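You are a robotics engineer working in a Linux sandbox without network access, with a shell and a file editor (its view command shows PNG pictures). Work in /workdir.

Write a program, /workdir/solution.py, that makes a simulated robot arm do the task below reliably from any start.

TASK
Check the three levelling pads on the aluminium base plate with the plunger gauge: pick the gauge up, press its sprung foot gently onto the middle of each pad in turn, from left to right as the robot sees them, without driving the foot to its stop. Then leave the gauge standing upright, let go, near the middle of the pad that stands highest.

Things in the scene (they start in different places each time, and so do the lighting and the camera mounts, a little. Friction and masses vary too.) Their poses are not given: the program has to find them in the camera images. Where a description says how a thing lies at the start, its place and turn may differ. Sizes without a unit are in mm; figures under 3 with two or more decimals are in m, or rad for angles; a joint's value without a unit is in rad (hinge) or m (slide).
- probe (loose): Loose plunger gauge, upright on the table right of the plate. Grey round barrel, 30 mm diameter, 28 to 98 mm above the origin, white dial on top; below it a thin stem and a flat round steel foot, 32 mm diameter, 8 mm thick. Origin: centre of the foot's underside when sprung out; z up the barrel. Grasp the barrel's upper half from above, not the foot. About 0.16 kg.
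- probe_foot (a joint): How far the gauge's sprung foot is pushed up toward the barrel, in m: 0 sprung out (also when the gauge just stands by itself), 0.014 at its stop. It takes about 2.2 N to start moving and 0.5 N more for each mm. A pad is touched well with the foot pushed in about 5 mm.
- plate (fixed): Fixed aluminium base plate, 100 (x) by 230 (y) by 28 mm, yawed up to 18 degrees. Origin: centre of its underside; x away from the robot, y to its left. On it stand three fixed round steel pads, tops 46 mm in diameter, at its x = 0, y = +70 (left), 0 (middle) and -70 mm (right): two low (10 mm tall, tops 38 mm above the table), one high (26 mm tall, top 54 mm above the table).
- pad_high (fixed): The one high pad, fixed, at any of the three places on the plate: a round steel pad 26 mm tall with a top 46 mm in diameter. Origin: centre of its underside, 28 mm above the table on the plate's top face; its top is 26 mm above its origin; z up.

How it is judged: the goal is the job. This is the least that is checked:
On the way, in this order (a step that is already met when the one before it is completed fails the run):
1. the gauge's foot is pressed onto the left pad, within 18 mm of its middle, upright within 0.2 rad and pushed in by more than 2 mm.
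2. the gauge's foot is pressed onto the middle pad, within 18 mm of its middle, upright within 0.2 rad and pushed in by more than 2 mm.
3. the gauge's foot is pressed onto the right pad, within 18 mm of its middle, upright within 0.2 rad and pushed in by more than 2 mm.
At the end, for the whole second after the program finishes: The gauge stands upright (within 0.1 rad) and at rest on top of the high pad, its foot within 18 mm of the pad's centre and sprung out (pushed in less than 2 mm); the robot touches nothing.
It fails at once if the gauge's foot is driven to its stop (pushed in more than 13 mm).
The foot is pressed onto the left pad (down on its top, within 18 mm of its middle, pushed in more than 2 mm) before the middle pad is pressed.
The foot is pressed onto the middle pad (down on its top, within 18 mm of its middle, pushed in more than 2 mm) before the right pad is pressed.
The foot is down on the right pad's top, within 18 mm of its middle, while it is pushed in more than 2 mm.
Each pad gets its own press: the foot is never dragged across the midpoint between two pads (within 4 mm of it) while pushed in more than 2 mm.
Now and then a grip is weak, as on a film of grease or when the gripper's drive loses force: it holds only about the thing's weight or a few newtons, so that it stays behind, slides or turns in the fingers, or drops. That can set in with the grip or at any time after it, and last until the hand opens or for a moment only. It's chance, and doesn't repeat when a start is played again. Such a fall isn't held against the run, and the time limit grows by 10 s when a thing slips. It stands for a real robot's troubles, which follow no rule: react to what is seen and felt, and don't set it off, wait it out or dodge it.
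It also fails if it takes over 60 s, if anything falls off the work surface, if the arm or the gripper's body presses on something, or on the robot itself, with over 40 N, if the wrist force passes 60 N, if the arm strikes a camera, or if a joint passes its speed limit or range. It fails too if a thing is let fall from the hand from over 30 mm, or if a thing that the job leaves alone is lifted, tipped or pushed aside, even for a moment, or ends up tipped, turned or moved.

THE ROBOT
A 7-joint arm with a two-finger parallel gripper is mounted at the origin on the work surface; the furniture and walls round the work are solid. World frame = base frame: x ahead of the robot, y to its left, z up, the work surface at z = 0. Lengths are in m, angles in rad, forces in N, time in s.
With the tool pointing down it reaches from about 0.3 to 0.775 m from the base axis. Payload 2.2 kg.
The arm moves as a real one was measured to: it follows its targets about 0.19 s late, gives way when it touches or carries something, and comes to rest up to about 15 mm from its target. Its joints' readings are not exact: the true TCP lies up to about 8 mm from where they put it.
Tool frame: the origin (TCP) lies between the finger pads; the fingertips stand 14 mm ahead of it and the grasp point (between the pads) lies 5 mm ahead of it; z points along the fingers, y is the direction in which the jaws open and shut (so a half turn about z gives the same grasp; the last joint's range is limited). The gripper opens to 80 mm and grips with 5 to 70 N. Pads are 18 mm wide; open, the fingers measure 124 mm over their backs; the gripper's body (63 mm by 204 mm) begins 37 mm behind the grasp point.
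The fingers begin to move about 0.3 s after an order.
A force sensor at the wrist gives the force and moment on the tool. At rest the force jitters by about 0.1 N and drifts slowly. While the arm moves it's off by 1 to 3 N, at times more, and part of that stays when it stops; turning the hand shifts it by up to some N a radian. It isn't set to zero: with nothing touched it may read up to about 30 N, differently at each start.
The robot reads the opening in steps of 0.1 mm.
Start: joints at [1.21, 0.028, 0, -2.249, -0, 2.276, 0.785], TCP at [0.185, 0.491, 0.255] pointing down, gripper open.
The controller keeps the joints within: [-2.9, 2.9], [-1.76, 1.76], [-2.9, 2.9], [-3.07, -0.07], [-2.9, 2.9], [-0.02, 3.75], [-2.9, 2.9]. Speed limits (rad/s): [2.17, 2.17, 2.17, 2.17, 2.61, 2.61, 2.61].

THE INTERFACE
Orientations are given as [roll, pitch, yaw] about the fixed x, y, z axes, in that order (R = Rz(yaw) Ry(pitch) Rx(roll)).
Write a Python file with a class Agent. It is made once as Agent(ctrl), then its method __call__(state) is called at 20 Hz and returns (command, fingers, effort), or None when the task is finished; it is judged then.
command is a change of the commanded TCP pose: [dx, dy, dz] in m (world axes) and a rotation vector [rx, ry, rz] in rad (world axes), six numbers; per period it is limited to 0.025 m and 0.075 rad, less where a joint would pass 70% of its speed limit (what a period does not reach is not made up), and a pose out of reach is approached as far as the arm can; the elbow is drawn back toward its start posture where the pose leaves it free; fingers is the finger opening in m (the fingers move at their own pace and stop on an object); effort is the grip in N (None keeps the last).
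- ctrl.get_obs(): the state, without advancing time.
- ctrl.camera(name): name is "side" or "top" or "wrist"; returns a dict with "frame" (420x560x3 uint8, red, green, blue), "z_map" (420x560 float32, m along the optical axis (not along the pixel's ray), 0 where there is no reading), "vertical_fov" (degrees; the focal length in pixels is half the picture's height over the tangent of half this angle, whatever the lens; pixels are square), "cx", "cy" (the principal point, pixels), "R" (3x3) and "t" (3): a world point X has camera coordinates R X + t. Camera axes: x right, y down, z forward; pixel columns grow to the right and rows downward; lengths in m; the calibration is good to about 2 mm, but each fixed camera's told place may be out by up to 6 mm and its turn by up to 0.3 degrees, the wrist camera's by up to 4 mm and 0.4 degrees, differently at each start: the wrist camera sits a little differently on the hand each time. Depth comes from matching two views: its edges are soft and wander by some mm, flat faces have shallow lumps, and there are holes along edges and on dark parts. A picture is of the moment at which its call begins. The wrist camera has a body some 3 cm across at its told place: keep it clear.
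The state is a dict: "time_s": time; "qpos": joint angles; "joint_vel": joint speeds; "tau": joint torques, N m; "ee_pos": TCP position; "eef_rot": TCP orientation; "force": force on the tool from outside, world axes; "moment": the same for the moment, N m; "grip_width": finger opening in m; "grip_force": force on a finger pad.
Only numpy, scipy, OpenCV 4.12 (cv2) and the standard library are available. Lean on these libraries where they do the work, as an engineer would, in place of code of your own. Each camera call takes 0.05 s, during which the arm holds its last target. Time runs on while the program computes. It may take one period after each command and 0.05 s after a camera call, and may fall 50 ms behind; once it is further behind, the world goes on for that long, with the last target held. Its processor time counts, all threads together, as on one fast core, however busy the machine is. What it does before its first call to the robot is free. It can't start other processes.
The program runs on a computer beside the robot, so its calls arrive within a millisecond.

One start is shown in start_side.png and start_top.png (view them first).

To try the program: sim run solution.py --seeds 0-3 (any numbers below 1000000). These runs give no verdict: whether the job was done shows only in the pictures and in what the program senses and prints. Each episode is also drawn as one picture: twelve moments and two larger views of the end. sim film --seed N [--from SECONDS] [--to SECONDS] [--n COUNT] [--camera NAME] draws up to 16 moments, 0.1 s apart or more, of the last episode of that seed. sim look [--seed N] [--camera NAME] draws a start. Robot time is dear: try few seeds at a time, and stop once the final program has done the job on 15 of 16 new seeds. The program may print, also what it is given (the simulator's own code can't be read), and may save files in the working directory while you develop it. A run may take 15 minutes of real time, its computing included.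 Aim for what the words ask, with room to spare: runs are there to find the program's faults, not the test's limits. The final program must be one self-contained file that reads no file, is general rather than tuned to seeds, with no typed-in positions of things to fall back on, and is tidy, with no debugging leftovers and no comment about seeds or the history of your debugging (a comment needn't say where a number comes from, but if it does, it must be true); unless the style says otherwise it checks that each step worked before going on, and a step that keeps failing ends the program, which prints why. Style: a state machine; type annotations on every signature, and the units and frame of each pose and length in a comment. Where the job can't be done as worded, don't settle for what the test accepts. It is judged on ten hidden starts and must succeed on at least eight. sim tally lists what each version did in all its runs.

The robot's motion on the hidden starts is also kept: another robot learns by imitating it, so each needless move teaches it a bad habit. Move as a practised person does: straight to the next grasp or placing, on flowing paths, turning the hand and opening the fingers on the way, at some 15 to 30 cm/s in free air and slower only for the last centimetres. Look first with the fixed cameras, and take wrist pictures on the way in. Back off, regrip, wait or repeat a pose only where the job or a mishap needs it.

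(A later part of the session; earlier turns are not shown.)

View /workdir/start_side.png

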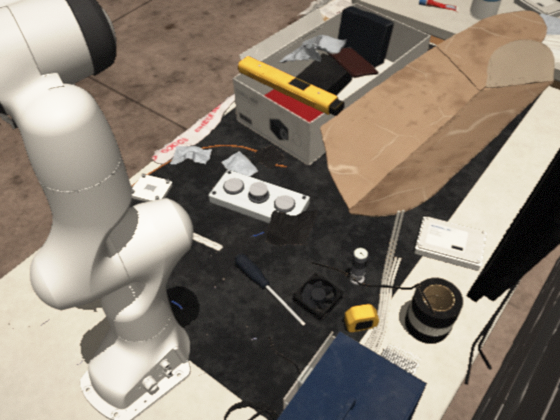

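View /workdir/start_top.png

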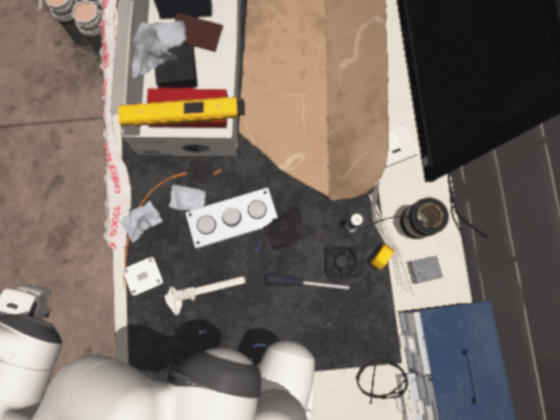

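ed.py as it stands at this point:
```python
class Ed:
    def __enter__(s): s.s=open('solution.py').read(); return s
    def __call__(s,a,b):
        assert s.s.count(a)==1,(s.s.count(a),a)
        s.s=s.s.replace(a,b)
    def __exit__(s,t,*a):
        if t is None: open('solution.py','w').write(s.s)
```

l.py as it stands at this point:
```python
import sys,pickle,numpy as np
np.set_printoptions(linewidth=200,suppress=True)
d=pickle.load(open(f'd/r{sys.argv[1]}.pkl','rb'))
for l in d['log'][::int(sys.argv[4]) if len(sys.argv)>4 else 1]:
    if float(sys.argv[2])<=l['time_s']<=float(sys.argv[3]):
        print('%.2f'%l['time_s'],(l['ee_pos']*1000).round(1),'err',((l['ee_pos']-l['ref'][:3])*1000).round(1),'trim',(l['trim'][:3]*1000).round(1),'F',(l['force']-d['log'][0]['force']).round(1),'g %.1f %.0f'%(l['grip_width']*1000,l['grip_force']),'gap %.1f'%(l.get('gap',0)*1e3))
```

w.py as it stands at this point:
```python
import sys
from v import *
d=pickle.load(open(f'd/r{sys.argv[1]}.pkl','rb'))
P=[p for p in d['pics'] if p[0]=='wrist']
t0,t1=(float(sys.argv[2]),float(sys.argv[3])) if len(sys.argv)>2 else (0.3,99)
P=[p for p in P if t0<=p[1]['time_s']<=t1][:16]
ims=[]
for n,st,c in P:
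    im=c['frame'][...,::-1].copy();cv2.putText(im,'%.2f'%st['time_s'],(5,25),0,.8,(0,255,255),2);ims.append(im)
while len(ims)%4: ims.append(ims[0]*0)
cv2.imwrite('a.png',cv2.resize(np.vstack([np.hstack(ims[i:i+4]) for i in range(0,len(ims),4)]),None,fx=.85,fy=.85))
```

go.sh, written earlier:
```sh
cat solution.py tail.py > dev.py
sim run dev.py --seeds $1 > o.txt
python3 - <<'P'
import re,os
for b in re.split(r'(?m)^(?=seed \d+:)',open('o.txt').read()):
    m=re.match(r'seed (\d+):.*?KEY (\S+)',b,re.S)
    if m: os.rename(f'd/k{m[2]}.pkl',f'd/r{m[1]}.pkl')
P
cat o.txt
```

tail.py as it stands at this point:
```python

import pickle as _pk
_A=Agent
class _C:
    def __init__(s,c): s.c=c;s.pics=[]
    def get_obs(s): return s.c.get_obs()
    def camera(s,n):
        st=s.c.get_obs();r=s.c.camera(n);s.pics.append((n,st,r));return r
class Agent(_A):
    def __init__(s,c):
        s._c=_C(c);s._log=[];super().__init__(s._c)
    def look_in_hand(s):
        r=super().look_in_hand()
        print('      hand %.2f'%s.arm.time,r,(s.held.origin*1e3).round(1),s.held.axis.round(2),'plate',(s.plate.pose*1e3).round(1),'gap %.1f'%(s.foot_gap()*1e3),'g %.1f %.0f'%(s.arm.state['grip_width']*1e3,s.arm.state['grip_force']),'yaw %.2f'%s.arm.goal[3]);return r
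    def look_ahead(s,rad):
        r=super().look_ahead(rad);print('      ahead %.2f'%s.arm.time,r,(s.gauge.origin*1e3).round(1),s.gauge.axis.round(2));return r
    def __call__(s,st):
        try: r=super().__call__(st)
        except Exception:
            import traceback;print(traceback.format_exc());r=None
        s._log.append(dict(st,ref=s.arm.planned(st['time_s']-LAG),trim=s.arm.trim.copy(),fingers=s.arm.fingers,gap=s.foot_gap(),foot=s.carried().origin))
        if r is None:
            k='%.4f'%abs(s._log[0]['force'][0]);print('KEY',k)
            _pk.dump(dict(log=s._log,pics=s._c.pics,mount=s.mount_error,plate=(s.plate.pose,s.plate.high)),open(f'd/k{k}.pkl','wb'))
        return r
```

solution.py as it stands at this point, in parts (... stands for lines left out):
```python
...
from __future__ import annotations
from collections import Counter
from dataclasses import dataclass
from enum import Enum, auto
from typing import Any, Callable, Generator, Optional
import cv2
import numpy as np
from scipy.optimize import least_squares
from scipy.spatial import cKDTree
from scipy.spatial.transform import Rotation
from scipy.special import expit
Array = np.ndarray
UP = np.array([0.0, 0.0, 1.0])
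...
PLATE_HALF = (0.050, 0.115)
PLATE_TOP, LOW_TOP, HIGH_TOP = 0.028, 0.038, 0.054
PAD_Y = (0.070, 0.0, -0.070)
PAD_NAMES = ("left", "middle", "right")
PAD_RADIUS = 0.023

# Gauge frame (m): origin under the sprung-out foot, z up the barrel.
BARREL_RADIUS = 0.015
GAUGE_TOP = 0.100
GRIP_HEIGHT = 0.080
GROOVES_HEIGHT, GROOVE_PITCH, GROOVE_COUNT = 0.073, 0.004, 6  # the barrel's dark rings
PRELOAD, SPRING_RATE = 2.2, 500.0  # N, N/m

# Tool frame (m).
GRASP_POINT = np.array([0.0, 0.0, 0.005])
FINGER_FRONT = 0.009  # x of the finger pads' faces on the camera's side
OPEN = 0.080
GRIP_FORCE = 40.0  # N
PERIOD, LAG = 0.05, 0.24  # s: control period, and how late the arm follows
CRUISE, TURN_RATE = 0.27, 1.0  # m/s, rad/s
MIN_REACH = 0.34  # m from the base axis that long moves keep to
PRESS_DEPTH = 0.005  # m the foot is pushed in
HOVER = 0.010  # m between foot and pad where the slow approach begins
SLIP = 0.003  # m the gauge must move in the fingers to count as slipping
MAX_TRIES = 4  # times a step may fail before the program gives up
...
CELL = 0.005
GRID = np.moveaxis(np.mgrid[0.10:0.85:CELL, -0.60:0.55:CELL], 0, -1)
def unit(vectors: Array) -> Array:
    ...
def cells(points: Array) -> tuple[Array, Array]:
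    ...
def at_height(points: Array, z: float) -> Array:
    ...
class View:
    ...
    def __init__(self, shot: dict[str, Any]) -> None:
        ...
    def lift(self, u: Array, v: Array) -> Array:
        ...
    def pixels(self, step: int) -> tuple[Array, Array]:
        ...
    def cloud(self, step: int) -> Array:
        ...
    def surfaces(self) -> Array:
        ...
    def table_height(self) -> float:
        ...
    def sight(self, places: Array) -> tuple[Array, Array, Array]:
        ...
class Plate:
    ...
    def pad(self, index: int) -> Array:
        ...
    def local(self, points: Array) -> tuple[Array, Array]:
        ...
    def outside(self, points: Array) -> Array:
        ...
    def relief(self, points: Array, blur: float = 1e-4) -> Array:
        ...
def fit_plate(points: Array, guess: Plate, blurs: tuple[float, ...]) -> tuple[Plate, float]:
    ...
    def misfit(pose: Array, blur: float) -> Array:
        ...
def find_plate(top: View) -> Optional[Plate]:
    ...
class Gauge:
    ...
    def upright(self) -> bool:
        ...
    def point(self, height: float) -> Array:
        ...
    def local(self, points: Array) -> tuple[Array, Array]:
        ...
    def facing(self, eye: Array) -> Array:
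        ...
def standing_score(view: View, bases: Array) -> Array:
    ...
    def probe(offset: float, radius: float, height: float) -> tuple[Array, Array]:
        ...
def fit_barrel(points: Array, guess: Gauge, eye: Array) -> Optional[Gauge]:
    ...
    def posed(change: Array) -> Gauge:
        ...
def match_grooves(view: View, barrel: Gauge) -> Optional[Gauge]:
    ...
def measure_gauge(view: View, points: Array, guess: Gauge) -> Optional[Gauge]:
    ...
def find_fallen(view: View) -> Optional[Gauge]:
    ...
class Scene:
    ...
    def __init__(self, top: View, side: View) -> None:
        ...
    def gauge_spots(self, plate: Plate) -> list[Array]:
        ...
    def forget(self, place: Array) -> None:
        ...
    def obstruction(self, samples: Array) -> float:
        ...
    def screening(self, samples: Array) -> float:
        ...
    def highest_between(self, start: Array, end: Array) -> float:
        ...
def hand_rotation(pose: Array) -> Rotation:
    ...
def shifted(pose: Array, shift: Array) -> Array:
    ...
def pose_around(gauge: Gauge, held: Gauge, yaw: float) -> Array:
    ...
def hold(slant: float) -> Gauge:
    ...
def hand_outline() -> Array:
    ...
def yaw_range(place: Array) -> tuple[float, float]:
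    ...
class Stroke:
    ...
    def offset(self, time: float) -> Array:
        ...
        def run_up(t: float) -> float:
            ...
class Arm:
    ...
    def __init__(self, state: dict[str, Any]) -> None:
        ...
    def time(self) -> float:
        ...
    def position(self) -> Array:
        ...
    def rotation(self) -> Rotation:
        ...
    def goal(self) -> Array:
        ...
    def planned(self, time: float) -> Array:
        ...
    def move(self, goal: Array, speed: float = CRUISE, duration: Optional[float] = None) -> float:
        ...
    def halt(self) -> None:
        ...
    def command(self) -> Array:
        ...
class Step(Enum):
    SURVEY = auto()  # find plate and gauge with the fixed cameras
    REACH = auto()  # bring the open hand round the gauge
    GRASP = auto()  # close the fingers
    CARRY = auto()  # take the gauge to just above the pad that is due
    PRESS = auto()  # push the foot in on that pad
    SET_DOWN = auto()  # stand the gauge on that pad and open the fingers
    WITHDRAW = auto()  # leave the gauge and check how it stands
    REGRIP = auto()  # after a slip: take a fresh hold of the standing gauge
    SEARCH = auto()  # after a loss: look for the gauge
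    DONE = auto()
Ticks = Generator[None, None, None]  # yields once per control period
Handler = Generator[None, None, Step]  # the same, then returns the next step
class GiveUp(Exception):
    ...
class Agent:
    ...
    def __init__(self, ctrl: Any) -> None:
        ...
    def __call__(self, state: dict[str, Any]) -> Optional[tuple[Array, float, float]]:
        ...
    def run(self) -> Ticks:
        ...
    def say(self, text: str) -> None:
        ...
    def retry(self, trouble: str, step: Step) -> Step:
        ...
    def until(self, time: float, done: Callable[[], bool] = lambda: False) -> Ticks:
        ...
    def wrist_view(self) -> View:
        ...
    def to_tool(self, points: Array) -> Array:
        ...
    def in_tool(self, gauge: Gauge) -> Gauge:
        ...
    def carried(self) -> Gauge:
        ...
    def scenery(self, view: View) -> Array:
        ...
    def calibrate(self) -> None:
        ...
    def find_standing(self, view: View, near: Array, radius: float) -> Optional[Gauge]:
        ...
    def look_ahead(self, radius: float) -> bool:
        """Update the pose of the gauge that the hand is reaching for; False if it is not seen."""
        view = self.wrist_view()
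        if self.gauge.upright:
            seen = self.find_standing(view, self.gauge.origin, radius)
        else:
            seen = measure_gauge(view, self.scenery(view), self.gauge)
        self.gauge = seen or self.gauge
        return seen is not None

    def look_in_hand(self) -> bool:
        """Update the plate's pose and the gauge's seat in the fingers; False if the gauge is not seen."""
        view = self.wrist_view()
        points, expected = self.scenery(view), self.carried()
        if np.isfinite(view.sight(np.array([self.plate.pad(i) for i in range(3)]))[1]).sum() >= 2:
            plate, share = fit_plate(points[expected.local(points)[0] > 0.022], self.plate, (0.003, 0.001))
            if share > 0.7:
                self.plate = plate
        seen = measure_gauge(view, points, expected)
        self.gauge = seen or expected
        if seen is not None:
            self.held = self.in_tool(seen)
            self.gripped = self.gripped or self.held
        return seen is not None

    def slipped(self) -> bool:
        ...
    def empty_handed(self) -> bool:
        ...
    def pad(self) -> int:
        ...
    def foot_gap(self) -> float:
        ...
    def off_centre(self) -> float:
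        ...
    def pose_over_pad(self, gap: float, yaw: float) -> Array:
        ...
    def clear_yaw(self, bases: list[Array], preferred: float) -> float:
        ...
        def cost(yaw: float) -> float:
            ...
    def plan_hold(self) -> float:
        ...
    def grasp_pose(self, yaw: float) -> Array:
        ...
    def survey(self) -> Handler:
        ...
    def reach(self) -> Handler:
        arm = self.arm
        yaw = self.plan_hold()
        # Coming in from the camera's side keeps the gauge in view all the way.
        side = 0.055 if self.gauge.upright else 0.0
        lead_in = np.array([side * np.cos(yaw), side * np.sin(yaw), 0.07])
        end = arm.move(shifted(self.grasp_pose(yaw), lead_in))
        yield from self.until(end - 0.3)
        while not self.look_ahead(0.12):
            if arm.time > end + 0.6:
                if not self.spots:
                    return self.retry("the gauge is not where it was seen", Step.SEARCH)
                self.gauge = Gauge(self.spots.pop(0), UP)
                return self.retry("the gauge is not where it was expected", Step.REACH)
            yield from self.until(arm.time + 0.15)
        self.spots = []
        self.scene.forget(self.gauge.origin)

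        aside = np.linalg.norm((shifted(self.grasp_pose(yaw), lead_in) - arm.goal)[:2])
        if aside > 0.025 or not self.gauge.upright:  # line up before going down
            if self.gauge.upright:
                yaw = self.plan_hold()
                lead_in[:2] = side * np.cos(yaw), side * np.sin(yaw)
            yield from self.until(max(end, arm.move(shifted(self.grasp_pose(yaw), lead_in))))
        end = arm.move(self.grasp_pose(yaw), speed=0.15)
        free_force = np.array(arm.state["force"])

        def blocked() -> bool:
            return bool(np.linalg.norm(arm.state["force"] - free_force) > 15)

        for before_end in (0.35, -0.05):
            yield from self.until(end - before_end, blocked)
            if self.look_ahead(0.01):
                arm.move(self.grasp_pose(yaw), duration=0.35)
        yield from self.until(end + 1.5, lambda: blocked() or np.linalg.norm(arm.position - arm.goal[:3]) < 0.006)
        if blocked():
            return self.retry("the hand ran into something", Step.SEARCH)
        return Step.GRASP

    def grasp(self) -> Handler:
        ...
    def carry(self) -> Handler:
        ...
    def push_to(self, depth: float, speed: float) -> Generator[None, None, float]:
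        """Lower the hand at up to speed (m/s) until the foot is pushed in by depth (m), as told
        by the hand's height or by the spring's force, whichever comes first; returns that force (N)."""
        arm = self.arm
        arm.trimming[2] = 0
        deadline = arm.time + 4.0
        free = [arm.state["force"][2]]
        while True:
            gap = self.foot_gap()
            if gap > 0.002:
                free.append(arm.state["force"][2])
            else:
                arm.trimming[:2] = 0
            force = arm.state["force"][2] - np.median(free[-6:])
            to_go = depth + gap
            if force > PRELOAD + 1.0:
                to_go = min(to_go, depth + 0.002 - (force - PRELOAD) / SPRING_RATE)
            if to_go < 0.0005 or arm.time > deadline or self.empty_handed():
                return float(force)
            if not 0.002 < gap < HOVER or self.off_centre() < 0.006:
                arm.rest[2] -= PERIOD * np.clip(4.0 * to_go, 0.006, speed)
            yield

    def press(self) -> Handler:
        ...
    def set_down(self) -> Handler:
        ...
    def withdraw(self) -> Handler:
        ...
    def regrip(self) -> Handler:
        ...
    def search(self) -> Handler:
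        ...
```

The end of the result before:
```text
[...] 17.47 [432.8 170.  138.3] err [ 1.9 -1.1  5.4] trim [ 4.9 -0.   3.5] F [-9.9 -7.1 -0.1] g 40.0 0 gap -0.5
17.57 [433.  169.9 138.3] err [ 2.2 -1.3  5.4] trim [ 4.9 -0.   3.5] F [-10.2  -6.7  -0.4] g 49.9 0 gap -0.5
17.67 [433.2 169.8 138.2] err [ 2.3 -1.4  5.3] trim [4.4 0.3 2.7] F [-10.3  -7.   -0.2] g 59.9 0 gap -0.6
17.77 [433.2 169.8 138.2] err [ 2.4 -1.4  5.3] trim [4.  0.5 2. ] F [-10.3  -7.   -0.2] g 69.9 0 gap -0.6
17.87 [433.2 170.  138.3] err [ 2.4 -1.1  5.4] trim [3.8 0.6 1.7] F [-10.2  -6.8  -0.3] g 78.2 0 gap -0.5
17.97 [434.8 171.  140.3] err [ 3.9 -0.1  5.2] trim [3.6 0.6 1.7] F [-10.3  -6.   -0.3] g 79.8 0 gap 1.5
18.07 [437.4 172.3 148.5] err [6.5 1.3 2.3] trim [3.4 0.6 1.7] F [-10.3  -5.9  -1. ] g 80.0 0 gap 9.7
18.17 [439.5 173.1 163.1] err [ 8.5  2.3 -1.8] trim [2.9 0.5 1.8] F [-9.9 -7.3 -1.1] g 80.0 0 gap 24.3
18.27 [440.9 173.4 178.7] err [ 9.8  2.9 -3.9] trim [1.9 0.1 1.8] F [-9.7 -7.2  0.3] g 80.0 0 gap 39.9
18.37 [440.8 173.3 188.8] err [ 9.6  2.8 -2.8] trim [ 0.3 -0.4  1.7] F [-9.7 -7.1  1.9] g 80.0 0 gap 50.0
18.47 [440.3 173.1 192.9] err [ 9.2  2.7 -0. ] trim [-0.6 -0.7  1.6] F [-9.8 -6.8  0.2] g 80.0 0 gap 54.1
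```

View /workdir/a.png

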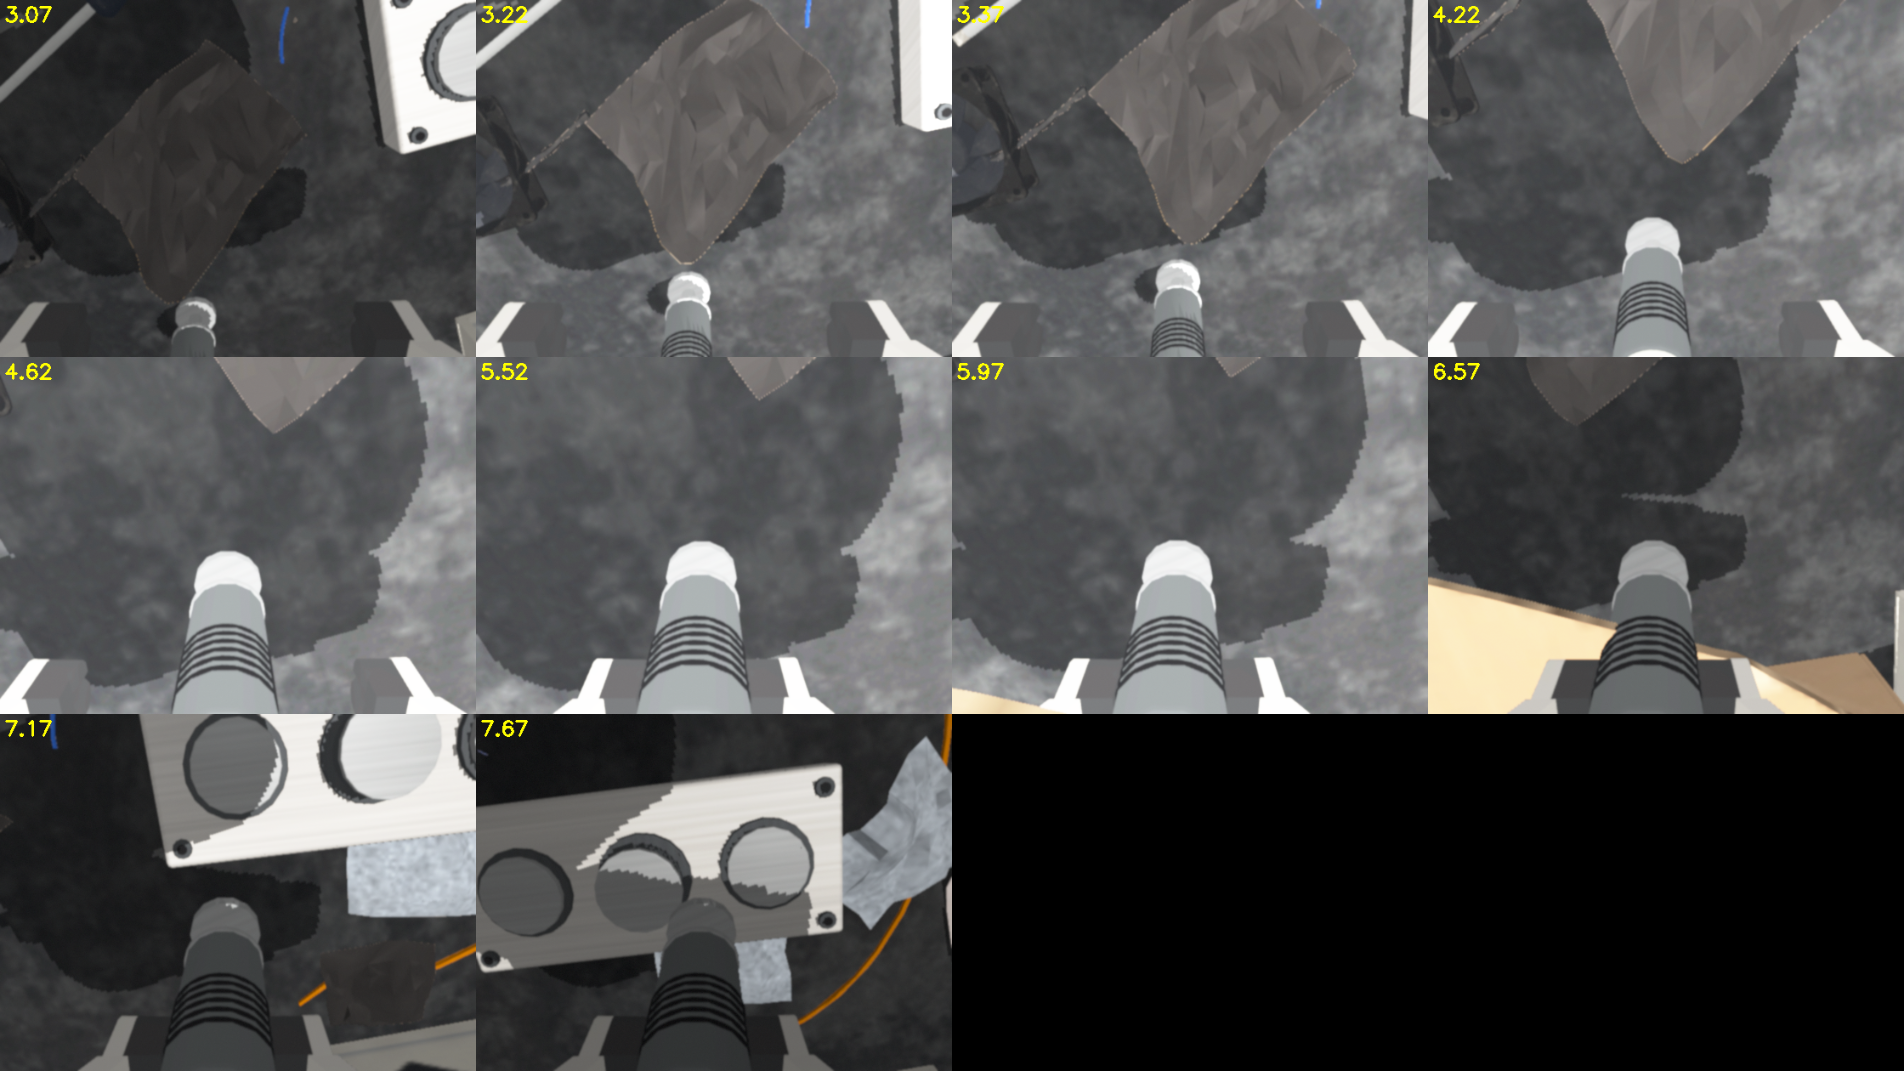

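```bash
cd /workdir; python3 - <<'E'
from ed import Ed
with Ed() as rep:
    rep("= 0.073, 0.004, 6","= 0.072, 0.004, 6")
    rep("side = 0.055 if","side = 0.045 if")
    rep("yield from self.until(end - 0.3)\n        while not","yield from self.until(end - 0.45)\n        while not")
    rep("self.off_centre() < 0.006:","self.off_centre() < 0.008:")
    rep("np.clip(4.0 * to_go, 0.006, speed)","np.clip(4.0 * to_go, 0.010, speed)")
    rep("if to_go < 0.0005 or","if to_go < 0.0007 or")
    rep('''        view = self.wrist_view()
        seen = measure_gauge(view, self.scenery(view), self.gauge)
        if seen is None or not seen.upright:
            return self.retry("the gauge is not standing where it was left", Step.SEARCH)
        self.gauge = seen
        miss = np.linalg.norm((seen.point(0.05) - self.plate.pad(self.pad))[:2])  # m
''','''        if not self.look_ahead(0.02):
            return self.retry("the gauge is not standing where it was left", Step.SEARCH)
        miss = np.linalg.norm((self.gauge.origin - self.plate.pad(self.pad))[:2])  # m
''')
E
python3 - <<'E'
s=open('tail.py').read()
s=s.replace("pics=s._c.pics,","pics=[(n,st,dict(r,frame=cv2.imencode('.jpg',r['frame'],[1,95])[1],z_map=cv2.imencode('.png',(r['z_map']*2e4).clip(0,65535).astype('u2'))[1])) for n,st,r in s._c.pics[:80]],")
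s=s.replace("import pickle as _pk","import pickle as _pk\nnp.set_printoptions(suppress=True)")
open('tail.py','w').write(s)
open('v.py','a').write('''
def load(n):
    d=pickle.load(open(f'd/r{n}.pkl','rb'))
    for _,_,r in d['pics']:
        if r['frame'].ndim<3: r['frame']=cv2.imdecode(r['frame'],1);r['z_map']=cv2.imdecode(r['z_map'],-1).astype('f4')/2e4
    return d
''')
E
sed -i "s/^d=pickle.load.*/d=load(sys.argv[1])/" w.py
bash go.sh 4,7,10,14,16 | grep -v -E "hand .* True|KEY|  (CARRY|PRESS|GRASP|SURVEY|WITHDRAW)$"
```

```text
seed 4: ran (21.67 s, 0.27 s of it while the program computed)
  peaks (forces smoothed over 0.04 s; joint_speed as a share of its limit): {'wrist_N': 3.62, 'joint_speed': 0.5}
  printed:
      0.3 s  REACH
          ahead 3.38 False [ 355. -325.    0.] [0. 0. 1.]
          ahead 3.52 True [ 365.3 -326.6   -0.1] [0. 0. 1.]
          ahead 4.28 True [ 366.6 -325.8   -0.2] [0. 0. 1.]
          ahead 4.67 True [ 367.2 -325.3   -0.4] [0. 0. 1.]
     11.2 s  left pad checked: foot in 5.2 mm, 4.6 N, 3.1 mm from the middle
     13.9 s  middle pad checked: foot in 4.9 mm, 4.5 N, 1.8 mm from the middle
     16.4 s  right pad checked: foot in 4.7 mm, 4.6 N, 1.6 mm from the middle
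     18.1 s  SET_DOWN
          ahead 20.18 True [487.9 309.5  55.9] [0. 0. 1.]
     20.2 s  done: the gauge stands on the left pad, 0.5 mm from the middle
seed 7: ran (17.6 s, 0.25 s of it while the program computed)
  peaks (forces smoothed over 0.04 s; joint_speed as a share of its limit): {'wrist_N': 3.91, 'joint_speed': 0.6}
  printed:
      0.3 s  REACH
          ahead 2.94 False [ 425. -175.    0.] [0. 0. 1.]
          ahead 3.09 True [ 427.4 -184.6    4.3] [0. 0. 1.]
          ahead 3.84 True [ 428.  -182.5    3.5] [0. 0. 1.]
          ahead 4.24 True [ 428.5 -181.9    3.2] [0. 0. 1.]
      9.4 s  left pad checked: foot in 4.6 mm, 4.5 N, 5.3 mm from the middle
     12.0 s  middle pad checked: foot in 4.9 mm, 5.0 N, 2.1 mm from the middle
     14.4 s  right pad checked: foot in 4.2 mm, 5.4 N, 1.7 mm from the middle
     14.4 s  SET_DOWN
          ahead 16.14 True [448.  -18.6  56.6] [0. 0. 1.]
     16.1 s  done: the gauge stands on the right pad, 1.1 mm from the middle
seed 10: ran (24.87 s, 0.28 s of it while the program computed)
  peaks (forces smoothed over 0.04 s; joint_speed as a share of its limit): {'wrist_N': 4.26, 'joint_speed': 0.67}
  printed:
      0.3 s  REACH
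          ahead 3.13 True [ 407.6 -235.7    1.6] [0. 0. 1.]
          ahead 3.88 True [ 409.2 -233.9    1.1] [0. 0. 1.]
          ahead 4.28 True [ 410.1 -233.     1.1] [0. 0. 1.]
      9.8 s  the press on the left pad was too light
     10.4 s  the gauge slid in the fingers
     10.4 s  SET_DOWN
     10.7 s  REGRIP
          ahead 11.18 True [459.  124.   38.4] [0. 0. 1.]
     14.8 s  left pad checked: foot in 4.7 mm, 4.8 N, 0.9 mm from the middle
     17.3 s  middle pad checked: foot in 4.9 mm, 4.9 N, 0.8 mm from the middle
     20.0 s  right pad checked: foot in 5.2 mm, 5.7 N, 2.1 mm from the middle
     21.2 s  SET_DOWN
          ahead 23.38 True [449.9  51.1  54. ] [0. 0. 1.]
     23.4 s  done: the gauge stands on the middle pad, 1.9 mm from the middle
seed 14: ran (20.92 s, 0.27 s of it while the program computed)
  peaks (forces smoothed over 0.04 s; joint_speed as a share of its limit): {'wrist_N': 4.33, 'joint_speed': 0.7}
  printed:
      0.4 s  REACH
          ahead 3.36 True [ 519.3 -190.3    3.4] [0. 0. 1.]
          ahead 5.11 False [ 519.3 -190.3    3.4] [0. 0. 1.]
          ahead 5.51 False [ 519.3 -190.3    3.4] [0. 0. 1.]
          hand 6.61 False [ 1.6 -0.1 82.6] [ 0.  0. -1.] plate [482.5 199.1 235.5  -0.4] gap -34.2 g 29.6 36 yaw 2.50
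          hand 7.06 False [ 1.6 -0.1 82.6] [ 0.  0. -1.] plate [482.5 199.1 235.5  -0.4] gap -24.4 g 29.4 39 yaw 2.50
          hand 7.66 False [ 1.6 -0.1 82.6] [ 0.  0. -1.] plate [482.5 199.1 235.5  -0.4] gap 35.5 g 29.4 39 yaw 2.50
     11.0 s  left pad checked: foot in 4.3 mm, 5.0 N, 0.8 mm from the middle
     13.5 s  middle pad checked: foot in 4.7 mm, 5.2 N, 0.8 mm from the middle
     16.2 s  right pad checked: foot in 4.8 mm, 5.0 N, 2.6 mm from the middle
     17.4 s  SET_DOWN
          ahead 19.46 True [488.7 185.7  58.5] [0. 0. 1.]
     19.5 s  done: the gauge stands on the middle pad, 1.3 mm from the middle
seed 16: ran (20.42 s, 0.23 s of it while the program computed)
  peaks (forces smoothed over 0.04 s; joint_speed as a share of its limit): {'wrist_N': 4.41, 'joint_speed': 0.69}
  printed:
      0.3 s  REACH
          ahead 3.27 True [ 447.4 -263.4    4.9] [0. 0. 1.]
          ahead 4.02 True [ 449.  -261.2    4.9] [0. 0. 1.]
          ahead 4.42 True [ 449.4 -260.5    5. ] [0. 0. 1.]
          hand 6.97 False [ 2.3 -0.3 84.4] [ 0.01  0.   -1.  ] plate [527.   29.3 -45.5  -0.5] gap 24.7 g 29.3 40 yaw 2.40
      9.9 s  left pad checked: foot in 4.6 mm, 4.8 N, 2.6 mm from the middle
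     12.6 s  middle pad checked: foot in 4.7 mm, 5.3 N, 2.1 mm from the middle
     15.2 s  right pad checked: foot in 4.7 mm, 5.8 N, 2.5 mm from the middle
     16.8 s  SET_DOWN
          ahead 18.97 True [533.6  96.9  59.1] [0. 0. 1.]
     19.0 s  done: the gauge stands on the left pad, 1.0 mm from the middle
seed 4 drawn, picture: /workdir/pics/film_34_4.png
seed 7 drawn, picture: /workdir/pics/film_34_7.png
seed 10 drawn, picture: /workdir/pics/film_34_10.png
seed 14 drawn, picture: /workdir/pics/film_34_14.png
seed 16 drawn, picture: /workdir/pics/film_34_16.png
5 run
```

```bash
cd /workdir; awk '/^seed 10:/,/^seed 14:/' o.txt | head -50; python3 l.py 10 8.4 11.2 2; python3 w.py 14 0.3 9; python3 l.py 14 0 6 3; sim film --seed 14 --from 2.5 --to 8 --n 12
```

View /workdir/a.png

```text
seed 10: ran (24.87 s, 0.28 s of it while the program computed)
  peaks (forces smoothed over 0.04 s; joint_speed as a share of its limit): {'wrist_N': 4.26, 'joint_speed': 0.67}
  printed:
      0.0 s  SURVEY
      0.3 s  REACH
          ahead 3.13 True [ 407.6 -235.7    1.6] [0. 0. 1.]
          ahead 3.88 True [ 409.2 -233.9    1.1] [0. 0. 1.]
          ahead 4.28 True [ 410.1 -233.     1.1] [0. 0. 1.]
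      4.7 s  GRASP
          hand 5.53 True [ 0.8  0.6 82. ] [ 0.01 -0.01 -1.  ] plate [ 444.    58.2 -155.5    0. ] gap -37.2 g 29.4 30 yaw 2.80
      5.5 s  CARRY
          hand 6.23 True [ 0.7 -0.3 82. ] [ 0.01  0.   -1.  ] plate [ 444.    58.2 -155.5    0. ] gap 6.1 g 29.4 22 yaw 2.80
          hand 6.83 True [ 0.8 -0.5 82. ] [ 0.    0.01 -1.  ] plate [ 444.    58.2 -155.5    0. ] gap 67.7 g 29.4 22 yaw 2.80
          hand 7.43 True [ 0.7 -0.7 82. ] [ 0.01  0.01 -1.  ] plate [ 448.9   49.9 -180.1   -0.4] gap 67.7 g 29.4 22 yaw 2.80
          hand 7.83 True [ 0.8 -0.7 82. ] [ 0.01  0.01 -1.  ] plate [ 448.6   50.7 -152.     1.1] gap 70.5 g 29.4 22 yaw 2.80
          hand 8.68 True [ 0.8 -0.6 82. ] [ 0.01  0.01 -1.  ] plate [ 448.2   53.5 -141.9    0.8] gap 15.3 g 29.4 22 yaw 2.80
      8.7 s  PRESS
          hand 9.83 True [ 2.5 -0.7 79. ] [ 0.01  0.01 -1.  ] plate [ 447.9   53.9 -139.2    0.6] gap -2.0 g 29.4 22 yaw 2.80
      9.8 s  the press on the left pad was too light
      9.8 s  PRESS
          hand 10.38 True [ 3.1 -0.8 75.5] [ 0.01  0.01 -1.  ] plate [ 447.9   53.8 -138.8    0.5] gap -2.1 g 29.4 22 yaw 2.80
     10.4 s  the gauge slid in the fingers
     10.4 s  SET_DOWN
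     10.7 s  REGRIP
          ahead 11.18 True [459.  124.   38.4] [0. 0. 1.]
     11.9 s  GRASP
          hand 12.53 True [ 1.3 -1.9 83.5] [ 0.01  0.02 -1.  ] plate [ 447.8   53.6 -143.8    0.7] gap -0.3 g 29.4 30 yaw 2.80
     12.5 s  CARRY
          hand 12.93 True [ 1.1 -1.8 83.2] [ 0.02  0.02 -1.  ] plate [ 448.1   53.3 -139.5    0.9] gap 6.4 g 29.3 40 yaw 2.80
          hand 13.03 True [ 1.4 -1.9 83.5] [ 0.01  0.02 -1.  ] plate [ 448.1   53.3 -141.3    0.9] gap 13.1 g 29.3 40 yaw 2.80
          hand 13.43 True [ 1.3 -2.3 83.2] [ 0.01  0.03 -1.  ] plate [ 448.1   53.  -140.7    1. ] gap 18.4 g 29.3 40 yaw 2.80
     13.4 s  PRESS
          hand 14.78 True [ 1.5 -2.1 83.2] [ 0.01  0.03 -1.  ] plate [ 447.9   53.9 -137.6    0.6] gap -4.7 g 29.3 40 yaw 2.80
     14.8 s  left pad checked: foot in 4.7 mm, 4.8 N, 0.9 mm from the middle
     14.8 s  CARRY
          hand 15.23 True [ 1.4 -2.1 83.5] [ 0.01  0.03 -1.  ] plate [ 448.1   53.5 -138.3    0.9] gap -12.2 g 29.3 40 yaw 2.80
          hand 15.58 True [ 1.2 -1.9 83.2] [ 0.02  0.02 -1.  ] plate [ 448.    52.6 -145.1    0.9] gap 20.4 g 29.3 40 yaw 2.80
          hand 15.98 True [ 1.2 -1.9 83.2] [ 0.02  0.02 -1.  ] plate [ 448.4   51.8 -152.2    0.5] gap 14.8 g 29.3 40 yaw 2.80
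     16.0 s  PRESS
          hand 17.33 True [ 1.2 -2.  83.2] [ 0.02  0.02 -1.  ] plate [ 448.4   52.8 -145.5    0.2] gap -4.9 g 29.3 40 yaw 2.80
     17.3 s  middle pad checked: foot in 4.9 mm, 4.9 N, 0.8 mm from the middle
     17.3 s  CARRY
          hand 17.78 True [ 1.3 -2.2 83.2] [ 0.01  0.03 -1.  ] plate [ 448.5   52.3 -148.2    0.4] gap 19.0 g 29.3 40 yaw 2.80
          hand 18.13 True [ 1.2 -1.7 83.2] [ 0.01  0.02 -1.  ] plate [ 448.5   52.1 -151.2    0.4] gap 36.8 g 29.3 40 yaw 2.80
          hand 18.63 True [ 1.3 -1.9 83.2] [ 0.01  0.02 -1.  ] plate [ 448.2   51.  -208.2   -0.3] gap 24.6 g 29.3 40 yaw 2.80
     18.6 s  PRESS
          hand 19.98 True [ 1.6 -1.9 83.5] [ 0.01  0.02 -1.  ] plate [ 448.2   51.  -208.2   -0.3] gap -5.2 g 29.3 40 yaw 2.80
     20.0 s  right pad checked: foot in 5.2 mm, 5.7 N, 2.1 mm from the middle
     20.0 s  CARRY
          hand 20.43 True [ 1.2 -1.8 83.2] [ 0.02  0.02 -1.  ] plate [ 448.2   51.  -208.2   -0.3] gap -11.9 g 29.3 40 yaw 2.80
8.48 [452.9 117.3 159.1] err [-5.4 -5.7 -0.5] trim [ 4.  -9.  -2.2] F [ 2.3 -3.5 -1.1] g 29.4 22 gap 38.1
8.58 [453.5 115.9 145.9] err [-5.8 -5.4  0.2] trim [ 4.6 -8.3 -2. ] F [ 1.  -3.6 -1.7] g 29.4 22 gap 24.9
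8.68 [453.8 115.1 136.1] err [-6.2 -5.   1.9] trim [ 5.7 -7.4 -1.9] F [ 1.  -3.2 -2.9] g 29.4 22 gap 15.3
8.83 [455.6 115.4 130.9] err [-4.8 -4.1  5.1] trim [ 6.8 -6.4 -1.9] F [ 1.4 -2.7 -2.4] g 29.4 22 gap 10.1
8.93 [457.2 116.  130.9] err [-3.1 -3.5  8.6] trim [ 7.5 -5.6 -1.9] F [ 1.4 -3.1 -1.6] g 29.4 22 gap 10.1
9.03 [458.3 117.6 130. ] err [-1.8 -2.6 11.3] trim [ 7.9 -4.8 -1.9] F [ 2.  -2.7 -1.3] g 29.4 22 gap 9.2
9.13 [458.6 119.6 127.6] err [-0.9 -2.4 12.6] trim [ 8.2 -4.4 -1.9] F [ 2.2 -2.7 -1.7] g 29.4 22 gap 6.8
9.23 [458.6 121.1 124.2] err [-0.6 -1.3 12.6] trim [ 8.4 -4.1 -1.9] F [ 2.  -3.3 -1.5] g 29.4 22 gap 3.4
9.33 [458.6 121.8 120.3] err [-0.6 -0.6 10.9] trim [ 8.4 -4.1 -1.9] F [ 1.5 -3.7  0.3] g 29.4 22 gap -0.4
9.43 [459.4 122.2 118.1] err [ 0.1 -0.2  9.8] trim [ 8.4 -4.1 -1.9] F [ 1.2 -3.3  1.8] g 29.4 22 gap -2.7
9.53 [460.2 122.2 117.3] err [ 0.9 -0.2 10. ] trim [ 8.4 -4.1 -1.9] F [ 1.2 -2.8  1.9] g 29.4 22 gap -3.5
9.63 [460.7 122.1 116.8] err [ 1.4 -0.3 10.6] trim [ 8.4 -4.1 -1.9] F [ 1.4 -2.6  2. ] g 29.4 22 gap -4.0
9.73 [460.9 122.1 116.3] err [ 1.6 -0.3 10.5] trim [ 8.4 -4.1 -1.9] F [ 1.4 -2.9  2.2] g 29.4 22 gap -4.5
9.83 [461.  122.1 115.5] err [ 1.7 -0.3 10.4] trim [ 8.4 -4.1 -1.9] F [ 1.2 -2.9  2.3] g 29.4 22 gap -2.0
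9.98 [461.2 122.1 114.7] err [ 1.9 -0.3 10.5] trim [ 8.4 -4.1 -1.9] F [ 1.4 -2.9  2.1] g 29.4 22 gap -2.8
10.08 [461.4 122.1 114.3] err [ 2.1 -0.3 11.1] trim [ 8.4 -4.1 -1.9] F [ 1.2 -3.1  2.3] g 29.4 22 gap -3.3
10.18 [461.5 122.1 113.6] err [ 2.2 -0.3 11.5] trim [ 8.4 -4.1 -1.9] F [ 1.3 -3.   2.2] g 29.4 22 gap -3.9
10.28 [461.6 122.1 112.8] err [ 2.3 -0.3 11.1] trim [ 8.4 -4.1 -1.9] F [ 1.6 -3.   2.3] g 29.4 22 gap -4.7
10.38 [461.7 122.  111.9] err [ 2.4 -0.4 10.2] trim [ 8.4 -4.1 -1.9] F [ 2.1 -2.9  2. ] g 29.4 22 gap -2.1
10.53 [461.8 122.1 110.9] err [ 2.5 -0.4  9.2] trim [ 8.4 -4.1 -1.9] F [ 1.5 -3.   2.1] g 29.3 40 gap -3.1
10.63 [462.  122.1 110.9] err [ 2.7 -0.4  9.2] trim [ 8.4 -4.1 -1.9] F [ 1.  -3.   2.3] g 29.3 40 gap -3.1
10.73 [462.2 122.1 111. ] err [ 2.9 -0.3  8.3] trim [ 8.4 -4.1 -1.9] F [ 1.  -3.2  2.4] g 29.3 40 gap -2.9
10.83 [462.5 122.1 111.2] err [ 3.2 -0.3  6. ] trim [ 8.4 -4.1 -1.9] F [ 1.  -3.2  2.3] g 29.3 40 gap -2.8
10.93 [462.7 122.1 111.3] err [ 3.4 -0.3  5.4] trim [ 8.4 -4.1 -1.9] F [ 1.1 -3.1  2.3] g 29.3 40 gap -2.7
11.03 [462.7 122.1 111.3] err [ 3.4 -0.3  5.4] trim [ 8.4 -4.1 -1.9] F [ 1.  -3.3  2.3] g 29.3 40 gap -2.6
11.13 [462.7 122.3 111.3] err [ 3.4 -0.1  5.4] trim [ 8.4 -4.1 -1.9] F [ 1.9 -2.9  0.2] g 35.4 0 gap -2.7
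0.00 [185.5 491.5 255.5] err [0. 0. 0.] trim [ 0. -0. -0.] F [0. 0. 0.] g 80.5 0 gap 132.9
0.46 [185.5 491.5 255.5] err [-0.  0. -0.] trim [ 0. -0. -0.] F [ 0.1 -0.  -0. ] g 80.5 0 gap 132.9
0.61 [185.6 491.5 255.5] err [ 0.1 -0.  -0. ] trim [ 0. -0. -0.] F [-0.3  0.1 -0.1] g 80.5 0 gap 132.9
0.76 [188.8 487.7 253.3] err [ 2.  -0.6 -1.7] trim [ 0.  -0.2  0. ] F [-1.6  1.7  0.5] g 80.0 0 gap 130.7
0.91 [200.1 469.1 247. ] err [ 6.1 -2.5 -5.7] trim [-0.1 -0.2  0.1] F [-0.1  1.3 -0.8] g 80.0 0 gap 124.4
1.06 [218.1 437.  241. ] err [11.  -2.8 -7.4] trim [-0.2 -0.2  0.2] F [-0.1  0.4 -1.2] g 80.0 0 gap 118.4
1.21 [236.1 398.4 236.3] err [14.1 -4.2 -6.9] trim [-0.4 -0.1  0.3] F [-0.1 -0.7 -1.1] g 80.0 0 gap 113.7
1.36 [250.9 359.1 232.1] err [14.5 -6.2 -6. ] trim [-0.5 -0.   0.3] F [-0.3  0.1 -0. ] g 80.0 0 gap 109.5
1.51 [264.2 320.1 227.6] err [13.9 -7.6 -5.4] trim [-0.7  0.1  0.4] F [ 1.4 -0.9 -0. ] g 80.0 0 gap 105.0
1.66 [277.1 281.1 222.8] err [13.4 -8.9 -5. ] trim [-0.8  0.2  0.5] F [ 0.8 -0.  -2. ] g 80.0 0 gap 100.2
1.81 [289.7 241.9 218. ] err [ 12.9 -10.2  -4.7] trim [-1.   0.4  0.5] F [ 2.3 -0.9  0.2] g 80.0 0 gap 95.5
1.96 [301.7 202.5 213.4] err [ 12.4 -11.5  -4.2] trim [-1.1  0.5  0.6] F [-0.7 -1.4 -1.6] g 80.0 0 gap 90.8
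2.11 [313.  163.1 208.8] err [ 11.7 -12.7  -3.6] trim [-1.3  0.7  0.6] F [ 1.2 -0.  -0.4] g 80.0 0 gap 86.3
2.26 [323.6 123.6 204.4] err [ 10.7 -13.7  -3. ] trim [-1.4  0.8  0.7] F [-0.6  0.4  0.8] g 80.0 0 gap 81.8
2.41 [333.5  84.4 199.9] err [  9.4 -14.4  -2.3] trim [-1.6  1.   0.7] F [-0.1  1.2 -0.4] g 80.0 0 gap 77.3
2.56 [342.   45.7 195.6] err [  7.3 -14.3  -1.5] trim [-1.7  1.1  0.7] F [1.8 1.2 0.1] g 80.0 0 gap 73.0
2.71 [347.3   8.7 191.2] err [  2.5 -12.3  -0.8] trim [-1.8  1.3  0.8] F [ 0.5 -0.6  0.8] g 80.0 0 gap 68.6
2.86 [353.6 -27.9 187.7] err [-1.  -9.7  0.8] trim [-1.8  1.4  0.7] F [ 0.2  0.4 -0. ] g 80.0 0 gap 65.1
3.01 [361.6 -66.3 184. ] err [-2.2 -8.8  2.2] trim [-1.7  1.6  0.7] F [ 0.1  1.1 -1.3] g 80.0 0 gap 61.4
3.16 [ 369.2 -104.7  179.4] err [-3.4 -7.8  2.8] trim [-1.7  1.7  0.7] F [2.8 2.  0.1] g 80.0 0 gap 56.8
3.31 [ 376.2 -142.8  174.5] err [-4.6 -6.1  3. ] trim [-1.6  1.8  0.7] F [2.4 0.3 2.3] g 80.0 0 gap 51.9
3.51 [ 382.4 -191.8  167.5] err [-8.7 -2.   2.8] trim [-1.5  1.9  0.6] F [ 2.3 -1.2 -0.6] g 80.0 0 gap 45.0
3.66 [ 390.3 -214.3  165.3] err [-7.9 14.1  5.6] trim [-0.9  1.5  0.4] F [-1.3  0.9 -1.1] g 80.0 0 gap 42.8
3.81 [ 405.6 -225.7  164.9] err [-2.  23.5  8.4] trim [-0.5  0.9  0. ] F [ 1.8 -1.3 -0.5] g 80.0 0 gap 42.3
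3.96 [ 427.7 -210.5  162.8] err [ 2.6 27.7  6.9] trim [-0.4  0.7 -0.1] F [ 1.7 -0.9  0.6] g 80.0 0 gap 40.2
4.11 [ 452.7 -180.1  161.3] err [ 3.8 27.8  4.4] trim [-0.6  0.4 -0.2] F [ 0.   0.9 -0.6] g 80.0 0 gap 38.7
4.26 [ 471.3 -154.7  160.3] err [ 0.9 25.4  2.4] trim [-0.9 -0.3 -0.4] F [-0.1  2.2 -0.2] g 80.0 0 gap 37.7
4.41 [ 479.4 -144.5  158.9] err [-2.  21.2  0.5] trim [-1.1 -2.3 -0.6] F [ 1.1  1.7 -1. ] g 80.0 0 gap 36.3
4.56 [ 479.7 -146.9  157.6] err [-3.5 16.5 -0.8] trim [-0.4 -4.7 -0.5] F [1.  0.5 0.1] g 80.0 0 gap 35.0
4.71 [ 479.6 -152.4  156.6] err [-3.9 11.2 -1.2] trim [ 0.4 -6.4 -0.4] F [ 0.6  0.3 -0.1] g 80.0 0 gap 34.0
4.86 [ 482.7 -157.6  152.3] err [-3.8  8.2  0.3] trim [ 0.9 -7.2 -0.5] F [-0.1  0.8  0.3] g 80.0 0 gap 29.7
5.01 [ 489.  -162.9  140.6] err [-4.8  8.4  2.7] trim [ 1.2 -7.8 -0.7] F [-0.3 -0.3  0. ] g 80.0 0 gap 18.0
5.21 [ 500.1 -172.   117.2] err [-6.4  8.9  4.2] trim [ 1.7 -8.5 -0.9] F [0.6 0.2 0.7] g 80.0 0 gap -5.4
5.36 [ 506.6 -178.   101.8] err [-8.   8.8  4.5] trim [  3.1 -10.   -1.3] F [ 1.4 -0.3 -0.3] g 80.0 0 gap -20.7
5.51 [ 511.9 -181.9   92.2] err [-6.7  8.   2.6] trim [  5.  -12.3  -1.6] F [ 0.5  0.7 -0.7] g 80.0 0 gap -30.3
5.71 [ 516.2 -184.7   89.3] err [-3.1  5.6  0.9] trim [  6.3 -14.3  -1.8] F [ 0.8  0.2 -0.2] g 80.0 0 gap -33.3
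5.86 [ 518.6 -186.2   89.5] err [-0.6  4.1  1.1] trim [  6.7 -15.8  -2. ] F [ 0.5  0.2 -0.3] g 80.0 0 gap -33.1
picture: /workdir/pics/part_0_14.png
```

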